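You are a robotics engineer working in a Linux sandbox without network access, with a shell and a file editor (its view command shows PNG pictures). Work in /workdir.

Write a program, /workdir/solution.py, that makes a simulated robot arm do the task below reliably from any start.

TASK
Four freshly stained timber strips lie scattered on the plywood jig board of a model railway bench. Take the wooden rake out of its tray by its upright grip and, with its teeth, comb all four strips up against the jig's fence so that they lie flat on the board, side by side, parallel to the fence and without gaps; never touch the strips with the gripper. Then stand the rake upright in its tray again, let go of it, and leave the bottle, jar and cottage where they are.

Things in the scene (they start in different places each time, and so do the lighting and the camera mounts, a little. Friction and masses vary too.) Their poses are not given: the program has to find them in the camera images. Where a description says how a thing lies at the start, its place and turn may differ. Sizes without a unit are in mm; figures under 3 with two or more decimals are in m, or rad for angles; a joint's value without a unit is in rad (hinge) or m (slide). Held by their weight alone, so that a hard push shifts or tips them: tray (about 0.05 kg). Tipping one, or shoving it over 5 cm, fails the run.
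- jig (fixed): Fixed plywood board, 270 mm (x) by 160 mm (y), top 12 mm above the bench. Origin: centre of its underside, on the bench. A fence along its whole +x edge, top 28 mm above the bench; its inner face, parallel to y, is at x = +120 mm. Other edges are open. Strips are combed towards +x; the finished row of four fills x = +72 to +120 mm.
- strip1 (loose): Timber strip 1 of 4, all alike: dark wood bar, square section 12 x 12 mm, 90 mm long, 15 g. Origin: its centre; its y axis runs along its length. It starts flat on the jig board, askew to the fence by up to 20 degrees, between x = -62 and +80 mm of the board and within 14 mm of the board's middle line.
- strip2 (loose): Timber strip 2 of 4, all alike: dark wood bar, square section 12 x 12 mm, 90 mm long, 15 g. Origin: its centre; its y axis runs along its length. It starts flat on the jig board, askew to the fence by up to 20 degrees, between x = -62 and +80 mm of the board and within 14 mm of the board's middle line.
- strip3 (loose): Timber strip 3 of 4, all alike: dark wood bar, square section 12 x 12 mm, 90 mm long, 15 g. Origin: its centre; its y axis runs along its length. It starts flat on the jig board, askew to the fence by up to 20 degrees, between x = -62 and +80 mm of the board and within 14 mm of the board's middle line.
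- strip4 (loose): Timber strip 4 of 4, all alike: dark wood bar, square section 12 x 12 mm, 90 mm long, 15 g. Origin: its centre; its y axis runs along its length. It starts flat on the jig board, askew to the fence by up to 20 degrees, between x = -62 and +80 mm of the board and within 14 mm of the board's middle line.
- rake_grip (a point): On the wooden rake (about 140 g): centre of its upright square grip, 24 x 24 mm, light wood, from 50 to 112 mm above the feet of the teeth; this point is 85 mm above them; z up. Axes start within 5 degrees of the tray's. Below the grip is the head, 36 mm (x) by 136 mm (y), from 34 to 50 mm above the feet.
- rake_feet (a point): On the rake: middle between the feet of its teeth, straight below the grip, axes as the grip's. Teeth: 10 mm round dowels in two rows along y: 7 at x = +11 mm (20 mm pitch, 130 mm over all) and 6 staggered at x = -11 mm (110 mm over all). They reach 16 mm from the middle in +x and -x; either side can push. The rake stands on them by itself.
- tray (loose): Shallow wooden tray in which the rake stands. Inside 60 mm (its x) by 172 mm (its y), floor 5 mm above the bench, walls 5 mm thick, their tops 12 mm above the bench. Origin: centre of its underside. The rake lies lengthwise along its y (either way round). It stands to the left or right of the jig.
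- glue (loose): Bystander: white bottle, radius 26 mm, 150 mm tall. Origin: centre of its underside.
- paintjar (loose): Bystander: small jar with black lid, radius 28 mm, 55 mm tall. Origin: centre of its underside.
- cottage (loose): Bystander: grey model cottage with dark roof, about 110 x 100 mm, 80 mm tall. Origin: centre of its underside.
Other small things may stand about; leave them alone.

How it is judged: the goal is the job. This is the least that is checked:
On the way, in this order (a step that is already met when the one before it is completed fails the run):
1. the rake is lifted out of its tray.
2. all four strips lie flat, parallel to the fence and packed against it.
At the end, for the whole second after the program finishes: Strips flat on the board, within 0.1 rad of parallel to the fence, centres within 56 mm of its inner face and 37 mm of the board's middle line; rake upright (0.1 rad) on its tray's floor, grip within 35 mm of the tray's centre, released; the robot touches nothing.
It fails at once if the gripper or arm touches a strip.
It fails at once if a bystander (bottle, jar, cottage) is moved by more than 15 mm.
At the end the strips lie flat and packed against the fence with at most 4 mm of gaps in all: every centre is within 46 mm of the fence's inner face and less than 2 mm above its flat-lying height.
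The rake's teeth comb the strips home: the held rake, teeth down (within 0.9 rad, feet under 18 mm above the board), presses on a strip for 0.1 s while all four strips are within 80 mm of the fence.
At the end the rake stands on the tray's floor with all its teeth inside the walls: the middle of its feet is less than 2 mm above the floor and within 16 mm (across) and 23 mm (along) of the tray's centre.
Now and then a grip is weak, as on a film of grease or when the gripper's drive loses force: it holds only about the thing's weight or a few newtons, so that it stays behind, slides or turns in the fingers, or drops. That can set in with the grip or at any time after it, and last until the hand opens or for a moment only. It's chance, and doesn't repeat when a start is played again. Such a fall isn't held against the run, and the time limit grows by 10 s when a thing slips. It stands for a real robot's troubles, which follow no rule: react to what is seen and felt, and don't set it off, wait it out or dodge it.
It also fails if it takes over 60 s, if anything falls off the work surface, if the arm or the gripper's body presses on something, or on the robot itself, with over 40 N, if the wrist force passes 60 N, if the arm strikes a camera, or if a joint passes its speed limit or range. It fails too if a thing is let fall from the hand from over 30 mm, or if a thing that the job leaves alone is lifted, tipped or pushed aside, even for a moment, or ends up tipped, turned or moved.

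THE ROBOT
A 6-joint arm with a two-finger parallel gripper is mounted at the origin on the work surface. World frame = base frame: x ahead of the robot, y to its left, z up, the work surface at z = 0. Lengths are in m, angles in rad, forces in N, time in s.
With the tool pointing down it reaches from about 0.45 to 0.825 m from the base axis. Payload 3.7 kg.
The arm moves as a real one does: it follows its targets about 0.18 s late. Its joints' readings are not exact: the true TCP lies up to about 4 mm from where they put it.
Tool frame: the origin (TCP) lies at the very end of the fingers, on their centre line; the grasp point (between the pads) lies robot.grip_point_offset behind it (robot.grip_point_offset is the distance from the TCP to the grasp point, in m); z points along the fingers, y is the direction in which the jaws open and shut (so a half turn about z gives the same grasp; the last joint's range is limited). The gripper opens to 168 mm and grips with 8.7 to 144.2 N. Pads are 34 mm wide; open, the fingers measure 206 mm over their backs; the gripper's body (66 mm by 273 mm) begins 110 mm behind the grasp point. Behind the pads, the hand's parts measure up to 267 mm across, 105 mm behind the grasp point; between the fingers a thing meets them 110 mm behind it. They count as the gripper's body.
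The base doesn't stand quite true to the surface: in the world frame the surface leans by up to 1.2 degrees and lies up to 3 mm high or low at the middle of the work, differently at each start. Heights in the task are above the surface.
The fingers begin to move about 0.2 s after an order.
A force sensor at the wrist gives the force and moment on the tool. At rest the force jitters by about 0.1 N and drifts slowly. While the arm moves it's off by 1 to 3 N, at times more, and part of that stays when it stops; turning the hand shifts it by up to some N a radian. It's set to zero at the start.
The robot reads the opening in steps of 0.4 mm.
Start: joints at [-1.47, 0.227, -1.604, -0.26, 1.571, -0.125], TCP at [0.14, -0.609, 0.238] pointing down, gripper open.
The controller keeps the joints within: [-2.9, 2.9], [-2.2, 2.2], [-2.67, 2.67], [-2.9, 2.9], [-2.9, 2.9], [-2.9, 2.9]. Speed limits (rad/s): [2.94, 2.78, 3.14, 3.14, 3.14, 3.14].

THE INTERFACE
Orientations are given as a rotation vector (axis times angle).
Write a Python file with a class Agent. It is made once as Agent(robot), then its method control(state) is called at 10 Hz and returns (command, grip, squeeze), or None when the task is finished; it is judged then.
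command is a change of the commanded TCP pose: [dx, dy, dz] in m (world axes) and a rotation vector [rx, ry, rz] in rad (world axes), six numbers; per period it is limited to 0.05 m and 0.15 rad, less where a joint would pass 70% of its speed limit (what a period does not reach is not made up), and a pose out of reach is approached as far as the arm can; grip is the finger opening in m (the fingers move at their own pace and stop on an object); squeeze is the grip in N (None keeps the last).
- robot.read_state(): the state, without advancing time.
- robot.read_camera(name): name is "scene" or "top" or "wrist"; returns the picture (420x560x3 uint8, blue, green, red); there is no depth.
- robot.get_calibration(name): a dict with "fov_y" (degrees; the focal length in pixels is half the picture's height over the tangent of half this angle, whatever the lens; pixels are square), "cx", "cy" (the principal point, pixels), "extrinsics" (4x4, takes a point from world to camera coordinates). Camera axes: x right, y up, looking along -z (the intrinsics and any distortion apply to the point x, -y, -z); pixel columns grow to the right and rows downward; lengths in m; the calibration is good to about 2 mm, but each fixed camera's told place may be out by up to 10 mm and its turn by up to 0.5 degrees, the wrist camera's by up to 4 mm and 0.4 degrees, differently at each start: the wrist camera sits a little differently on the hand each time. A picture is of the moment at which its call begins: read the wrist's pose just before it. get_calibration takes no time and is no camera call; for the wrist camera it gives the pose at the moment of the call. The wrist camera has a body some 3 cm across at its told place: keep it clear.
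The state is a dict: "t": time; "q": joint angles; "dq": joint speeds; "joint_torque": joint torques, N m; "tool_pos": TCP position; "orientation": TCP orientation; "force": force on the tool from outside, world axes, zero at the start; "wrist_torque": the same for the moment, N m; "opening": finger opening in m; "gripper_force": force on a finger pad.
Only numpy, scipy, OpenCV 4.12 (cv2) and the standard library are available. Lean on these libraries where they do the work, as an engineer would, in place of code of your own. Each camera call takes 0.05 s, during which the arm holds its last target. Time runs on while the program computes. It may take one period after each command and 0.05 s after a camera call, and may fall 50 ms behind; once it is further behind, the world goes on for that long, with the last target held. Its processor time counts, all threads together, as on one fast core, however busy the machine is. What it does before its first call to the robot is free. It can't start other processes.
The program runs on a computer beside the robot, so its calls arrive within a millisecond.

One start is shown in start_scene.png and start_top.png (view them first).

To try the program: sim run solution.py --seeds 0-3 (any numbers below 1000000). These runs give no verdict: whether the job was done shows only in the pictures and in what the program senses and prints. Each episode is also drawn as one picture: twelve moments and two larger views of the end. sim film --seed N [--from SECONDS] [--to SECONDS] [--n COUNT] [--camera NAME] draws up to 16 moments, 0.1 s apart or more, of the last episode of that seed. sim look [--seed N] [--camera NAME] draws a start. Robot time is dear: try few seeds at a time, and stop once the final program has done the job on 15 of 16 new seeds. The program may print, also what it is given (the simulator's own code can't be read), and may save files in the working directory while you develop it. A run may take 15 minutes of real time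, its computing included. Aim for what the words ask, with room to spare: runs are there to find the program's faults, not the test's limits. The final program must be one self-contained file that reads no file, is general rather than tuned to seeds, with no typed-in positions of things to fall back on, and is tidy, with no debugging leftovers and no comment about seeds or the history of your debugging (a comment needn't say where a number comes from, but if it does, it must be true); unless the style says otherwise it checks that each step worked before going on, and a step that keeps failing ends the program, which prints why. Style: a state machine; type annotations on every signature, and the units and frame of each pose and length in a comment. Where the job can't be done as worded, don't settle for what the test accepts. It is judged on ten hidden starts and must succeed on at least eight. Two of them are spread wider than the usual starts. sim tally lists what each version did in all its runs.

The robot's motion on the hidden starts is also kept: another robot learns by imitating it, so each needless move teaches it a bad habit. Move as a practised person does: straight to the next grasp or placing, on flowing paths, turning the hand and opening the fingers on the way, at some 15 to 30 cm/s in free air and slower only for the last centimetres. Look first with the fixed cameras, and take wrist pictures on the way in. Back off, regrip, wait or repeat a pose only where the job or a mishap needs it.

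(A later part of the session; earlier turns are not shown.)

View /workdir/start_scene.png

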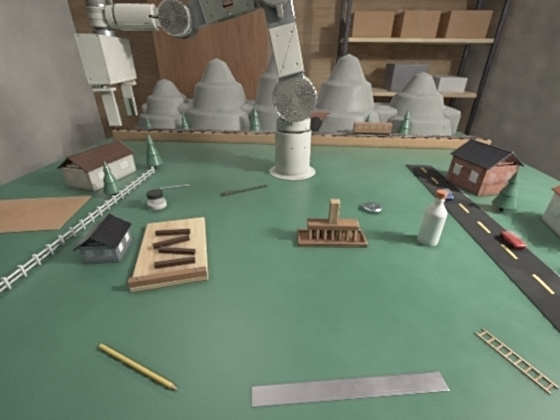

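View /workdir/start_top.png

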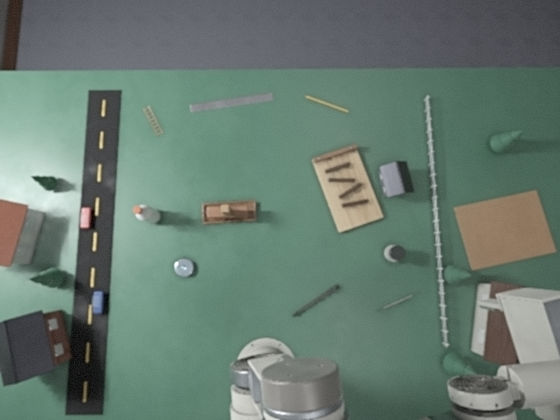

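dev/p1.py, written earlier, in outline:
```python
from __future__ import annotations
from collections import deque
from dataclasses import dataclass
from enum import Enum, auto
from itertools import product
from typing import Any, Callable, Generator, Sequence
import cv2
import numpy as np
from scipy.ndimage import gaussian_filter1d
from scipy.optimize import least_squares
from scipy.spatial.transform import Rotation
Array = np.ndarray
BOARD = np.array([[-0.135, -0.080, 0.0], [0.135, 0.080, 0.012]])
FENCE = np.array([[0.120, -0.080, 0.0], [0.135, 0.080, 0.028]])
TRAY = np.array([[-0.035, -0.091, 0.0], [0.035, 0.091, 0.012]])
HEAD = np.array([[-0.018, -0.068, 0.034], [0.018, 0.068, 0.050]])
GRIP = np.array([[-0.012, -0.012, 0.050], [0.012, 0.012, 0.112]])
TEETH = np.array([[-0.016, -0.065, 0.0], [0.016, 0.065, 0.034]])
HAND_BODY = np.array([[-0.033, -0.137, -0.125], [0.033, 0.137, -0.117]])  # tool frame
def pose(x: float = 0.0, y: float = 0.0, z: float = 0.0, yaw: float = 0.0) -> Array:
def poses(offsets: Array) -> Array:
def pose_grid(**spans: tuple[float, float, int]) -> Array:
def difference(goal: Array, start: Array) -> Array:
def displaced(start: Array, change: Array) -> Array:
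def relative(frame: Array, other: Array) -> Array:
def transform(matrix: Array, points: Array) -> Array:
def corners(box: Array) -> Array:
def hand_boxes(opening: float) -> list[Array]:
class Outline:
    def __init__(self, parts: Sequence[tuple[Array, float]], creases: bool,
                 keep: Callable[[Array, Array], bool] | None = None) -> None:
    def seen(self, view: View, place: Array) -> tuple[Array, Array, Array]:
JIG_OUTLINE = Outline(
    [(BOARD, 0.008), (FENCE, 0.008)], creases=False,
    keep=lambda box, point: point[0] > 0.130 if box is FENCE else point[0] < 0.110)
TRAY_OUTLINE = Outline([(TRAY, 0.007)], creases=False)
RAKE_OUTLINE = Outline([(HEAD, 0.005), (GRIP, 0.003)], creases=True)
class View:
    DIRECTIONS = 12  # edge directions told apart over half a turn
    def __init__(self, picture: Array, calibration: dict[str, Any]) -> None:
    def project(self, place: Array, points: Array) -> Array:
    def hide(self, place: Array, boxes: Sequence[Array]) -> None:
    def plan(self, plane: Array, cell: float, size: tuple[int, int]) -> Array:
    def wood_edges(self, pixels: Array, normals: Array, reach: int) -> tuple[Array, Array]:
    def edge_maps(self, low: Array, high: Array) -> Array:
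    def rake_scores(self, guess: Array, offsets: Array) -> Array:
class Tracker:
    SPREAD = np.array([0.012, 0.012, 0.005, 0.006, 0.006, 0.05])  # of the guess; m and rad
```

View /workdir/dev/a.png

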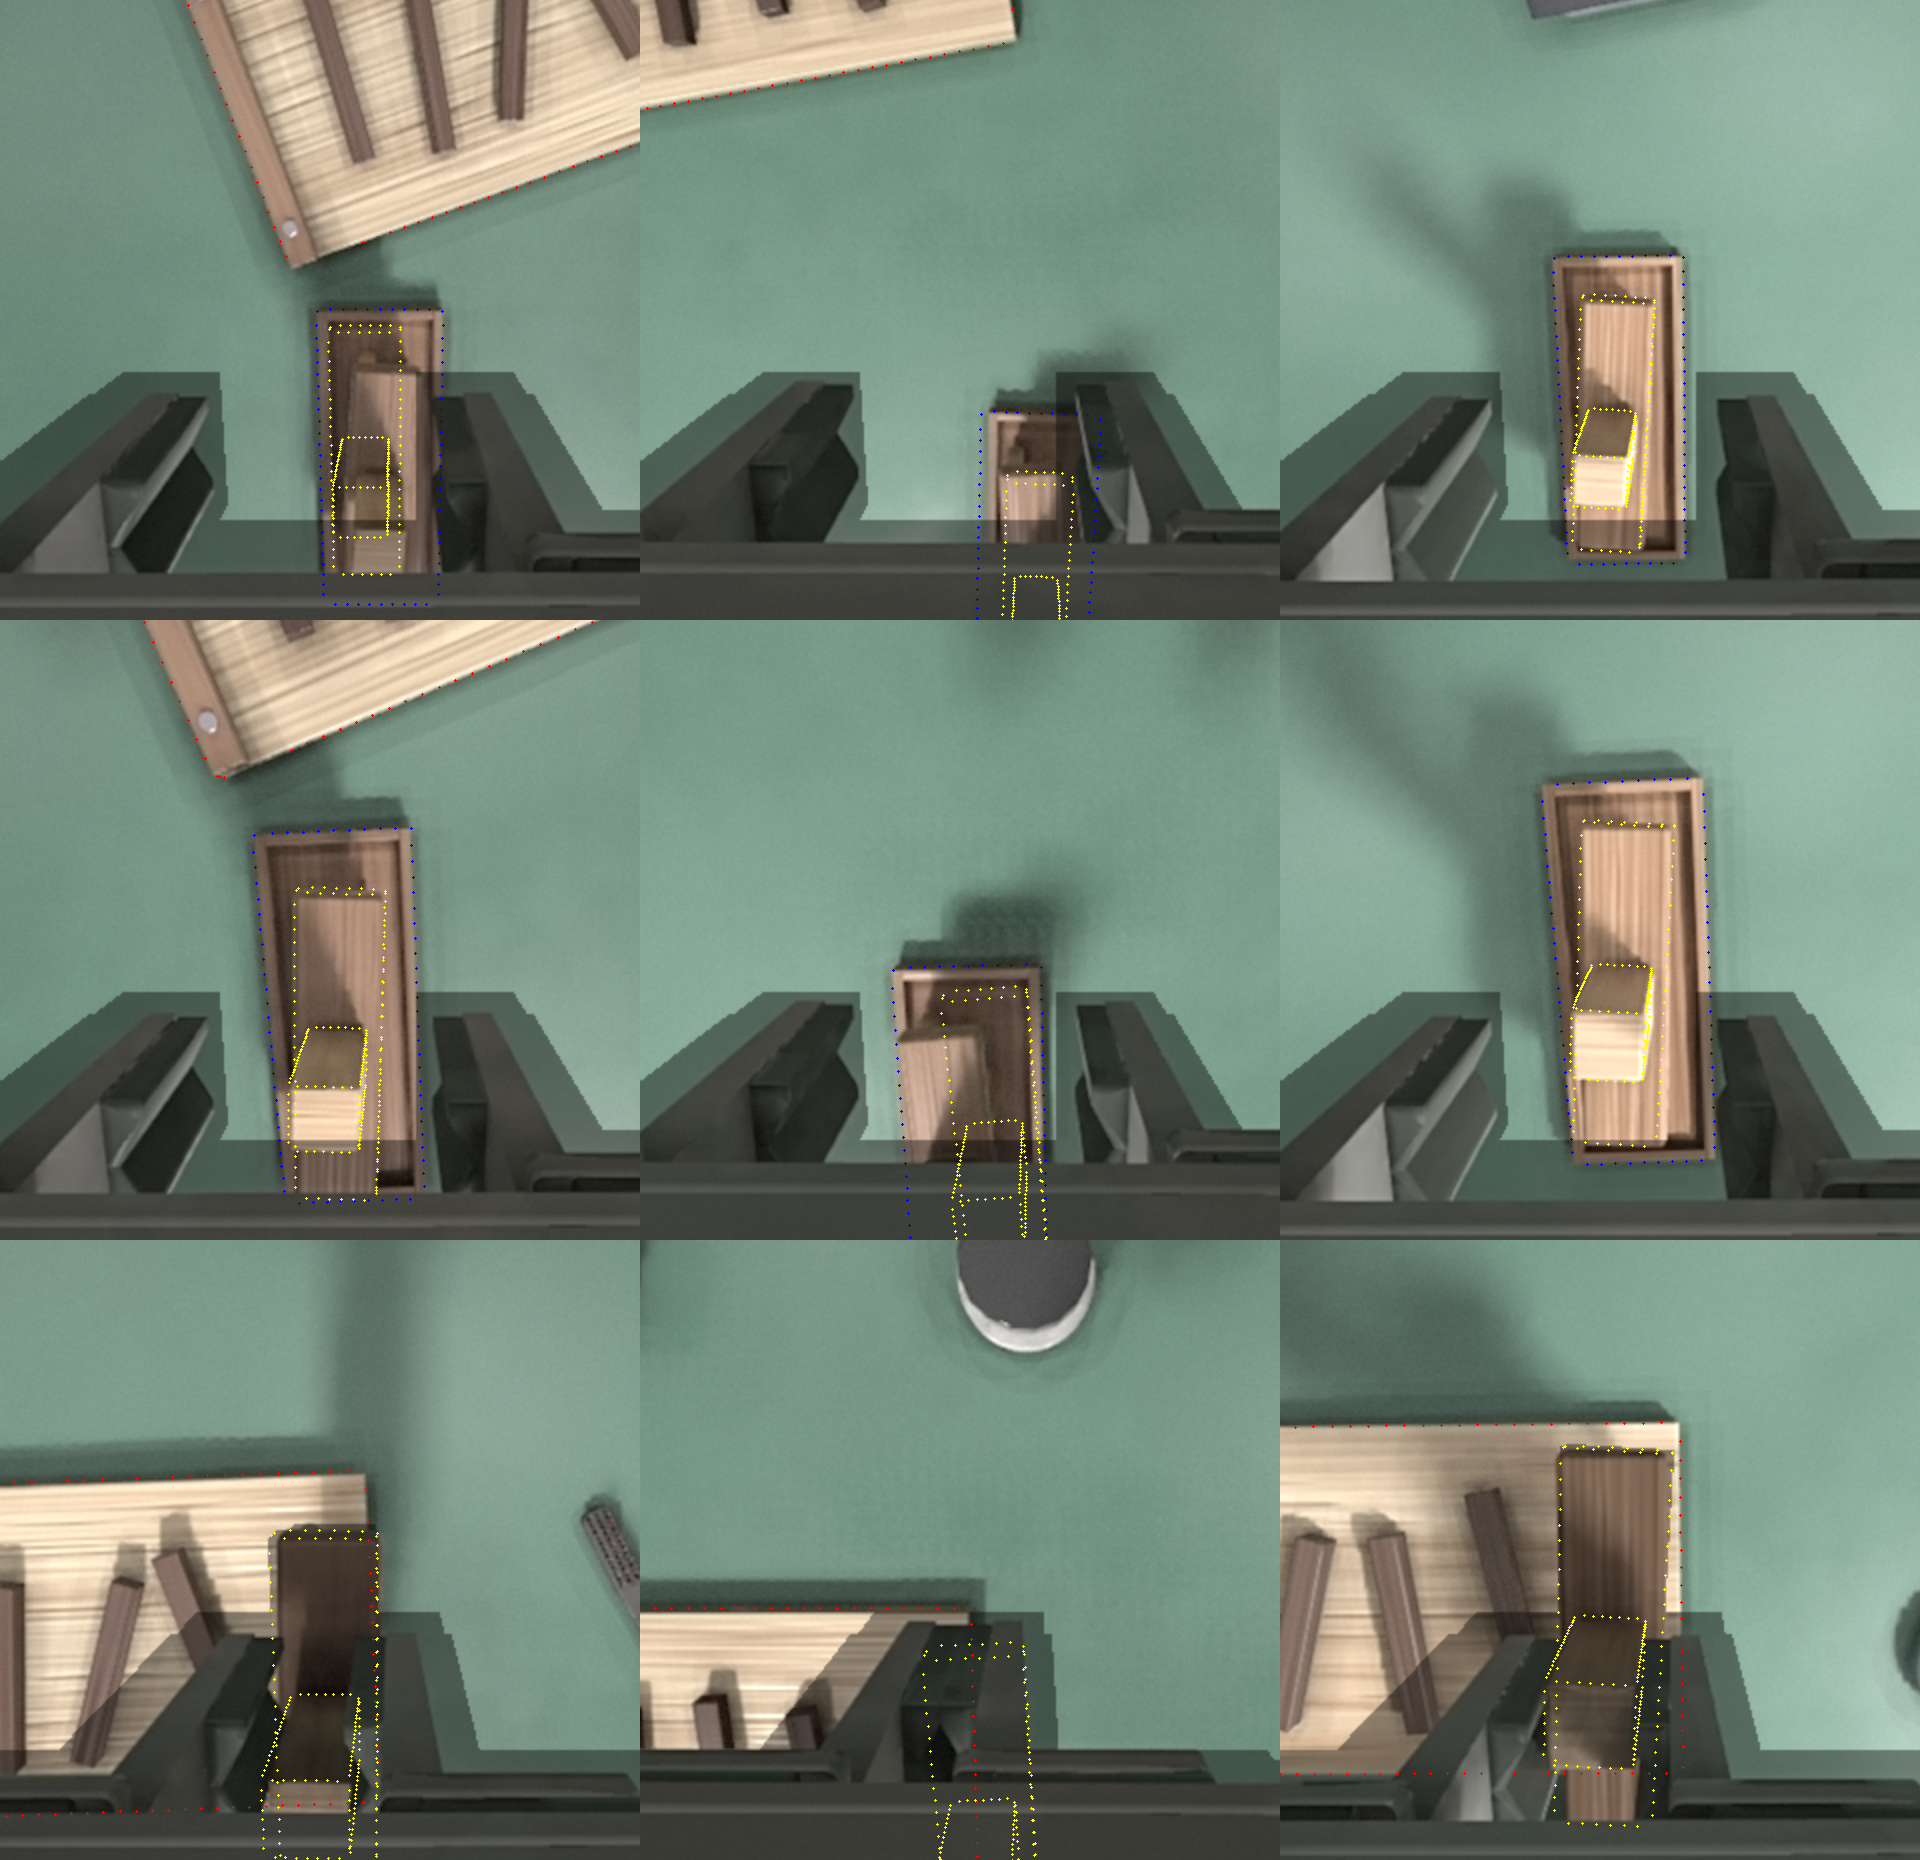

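```bash
cd /workdir; cat > dev/t2.py <<'E'
import sys; sys.path.insert(0,'dev')
from p1 import *
import pickle,time
np.set_printoptions(precision=3,suppress=True,linewidth=200)
def f(T): return np.r_[T[:3,3]*1e3,Rotation.from_matrix(T[:3,:3]).as_euler('zyx',degrees=True)[::-1]]
for k in [151391,159073,349269]:
    d=pickle.load(open(f'dev/s_{k}.pkl','rb')); j,tr=find_jig_and_tray(View(*d['top']))
    TT=Tracker(JIG_OUTLINE,j),Tracker(TRAY_OUTLINE,tr); rows=[]
    L=pickle.load(open(f'dev/w_{k}.pkl','rb'))[2]
    for i,(st,cal,im,_) in enumerate(L):
        tool=poses(np.r_[st['tool_pos'],st['orientation']]); v=View(im,cal); v.hide(tool,hand_boxes(st['opening'])); v.clear[300:]=0
        if i>44: v.hide(tool,[np.array([[-.09,-.025,0],[.09,.025,.07]])])
        for b,T in enumerate(TT):
            e=T.last_eye; T.update(v)
            if T.last_eye is not e:
                p,ed,n,_=T.sightings[-1]; rows.append((p,ed,n,np.tile(np.diag([1,-1,-1,1])@cal['extrinsics'],(len(p),1,1)),np.full(len(p),b),np.full(len(p),i)))
    P,E,N,X,B,I=map(np.concatenate,zip(*rows)); P=np.c_[P,np.ones(len(P))]; fo=210/np.tan(np.radians(cal['fov_y'])/2)
    def res(x,m):
        x=x*m
        W=np.array([TT[0].pose@poses(x[:6]),TT[1].pose@poses(x[6:12])])
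        c=np.einsum('nij,njk,nk->ni',X,W[B],P)@poses(x[12:18]).T; u=c[:,:2]/c[:,2:3]; r2=(u**2).sum(1)[:,None]; u=u*(1+x[18]*r2+x[21]*r2**2)
        return np.r_[((u*fo+[cal['cx'],cal['cy']]-E)*N).sum(1)+x[19+B],x[12:15]/.002,x[15:18]/.004]
    for name,off in(('none',range(12,22)),('cam',[18,19,20,21]),('cam+bias',[18,21]),('k1+bias',[12,13,14,15,16,17,21]),('all',[21])):
        m=np.ones(22);m[list(off)]=0
        s=least_squares(res,np.zeros(22),args=(m,),loss='soft_l1',f_scale=.3,x_scale=np.r_[np.full(18,.002),.02,.3,.3,.02]); x=s.x*m
        print(k,name,round(np.median(abs(s.fun)),3),f(TT[0].pose@poses(x[:6]))[2:5],f(TT[1].pose@poses(x[6:12]))[2:5],x[12:15]*1e3,np.degrees(x[15:18]),x[18:])
E
OMP_NUM_THREADS=1 python3 dev/t2.py
```

```text
151391 none 0.282 [-3.987  1.052 -0.633] [4.926 1.648 2.173] [0. 0. 0.] [0. 0. 0.] [0. 0. 0. 0.]
151391 cam 0.153 [-4.239  0.346 -0.792] [ 1.852  0.252 -0.947] [-7.428  1.08   0.291] [-0.318  0.112 -0.058] [0. 0. 0. 0.]
151391 cam+bias 0.138 [-4.439  0.334 -0.876] [-1.1    0.52   0.426] [-8.332  1.365  0.311] [-0.326  0.155 -0.03 ] [0.    0.059 0.423 0.   ]
151391 k1+bias 0.245 [-0.832  0.475 -0.303] [6.18  2.767 4.636] [0. 0. 0.] [ 0.  0. -0.] [-0.014 -0.758  0.19   0.   ]
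151391 all 0.132 [-5.161  0.352 -0.892] [-1.788  0.317 -0.015] [-8.587  1.951  0.302] [-0.352  0.149 -0.022] [0.005 0.095 0.437 0.   ]
159073 none 0.196 [-7.214  1.433  1.142] [ 2.22   0.53  -0.658] [0. 0. 0.] [0. 0. 0.] [0. 0. 0. 0.]
159073 cam 0.154 [-6.489  1.052  0.591] [ 3.182  0.749 -1.5  ] [-8.735 -3.002 -0.239] [0.094 0.332 0.032] [0. 0. 0. 0.]
159073 cam+bias 0.142 [-6.345  1.038  0.484] [-2.34  -0.364 -1.502] [-9.881 -3.483 -0.228] [0.101 0.403 0.026] [0.    0.023 0.474 0.   ]
159073 k1+bias 0.181 [-5.553  0.841  1.027] [ 1.022  0.316 -0.667] [-0.  0.  0.] [0. 0. 0.] [-0.006 -0.31   0.115  0.   ]
159073 all 0.148 [-6.697  0.861  0.355] [-2.566 -0.226 -1.525] [-11.053  -1.131  -0.209] [0.147 0.362 0.062] [-0.005  0.101  0.466  0.   ]
349269 none 0.2 [3.524 0.444 1.961] [ 3.759 -0.303  1.345] [0. 0. 0.] [0. 0. 0.] [0. 0. 0. 0.]
349269 cam 0.138 [ 1.782 -0.18   1.638] [ 2.229 -1.157  1.034] [-1.966  0.052  0.029] [-0.501  0.095 -0.338] [0. 0. 0. 0.]
349269 cam+bias 0.13 [ 3.861 -0.409  1.049] [ 1.917 -1.091  0.969] [-3.761 -0.152 -0.02 ] [-0.502  0.103 -0.344] [-0.    -1.47   0.043  0.   ]
349269 k1+bias 0.182 [5.425 0.303 1.345] [ 5.307 -0.744  1.116] [0. 0. 0.] [0. 0. 0.] [-0.003 -1.221 -0.274  0.   ]
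349269 all 0.128 [ 5.035 -0.306  0.744] [ 2.511 -1.081  1.058] [-3.647 -0.096 -0.009] [-0.456  0.093 -0.363] [-0.008 -1.699  0.01   0.   ]
```

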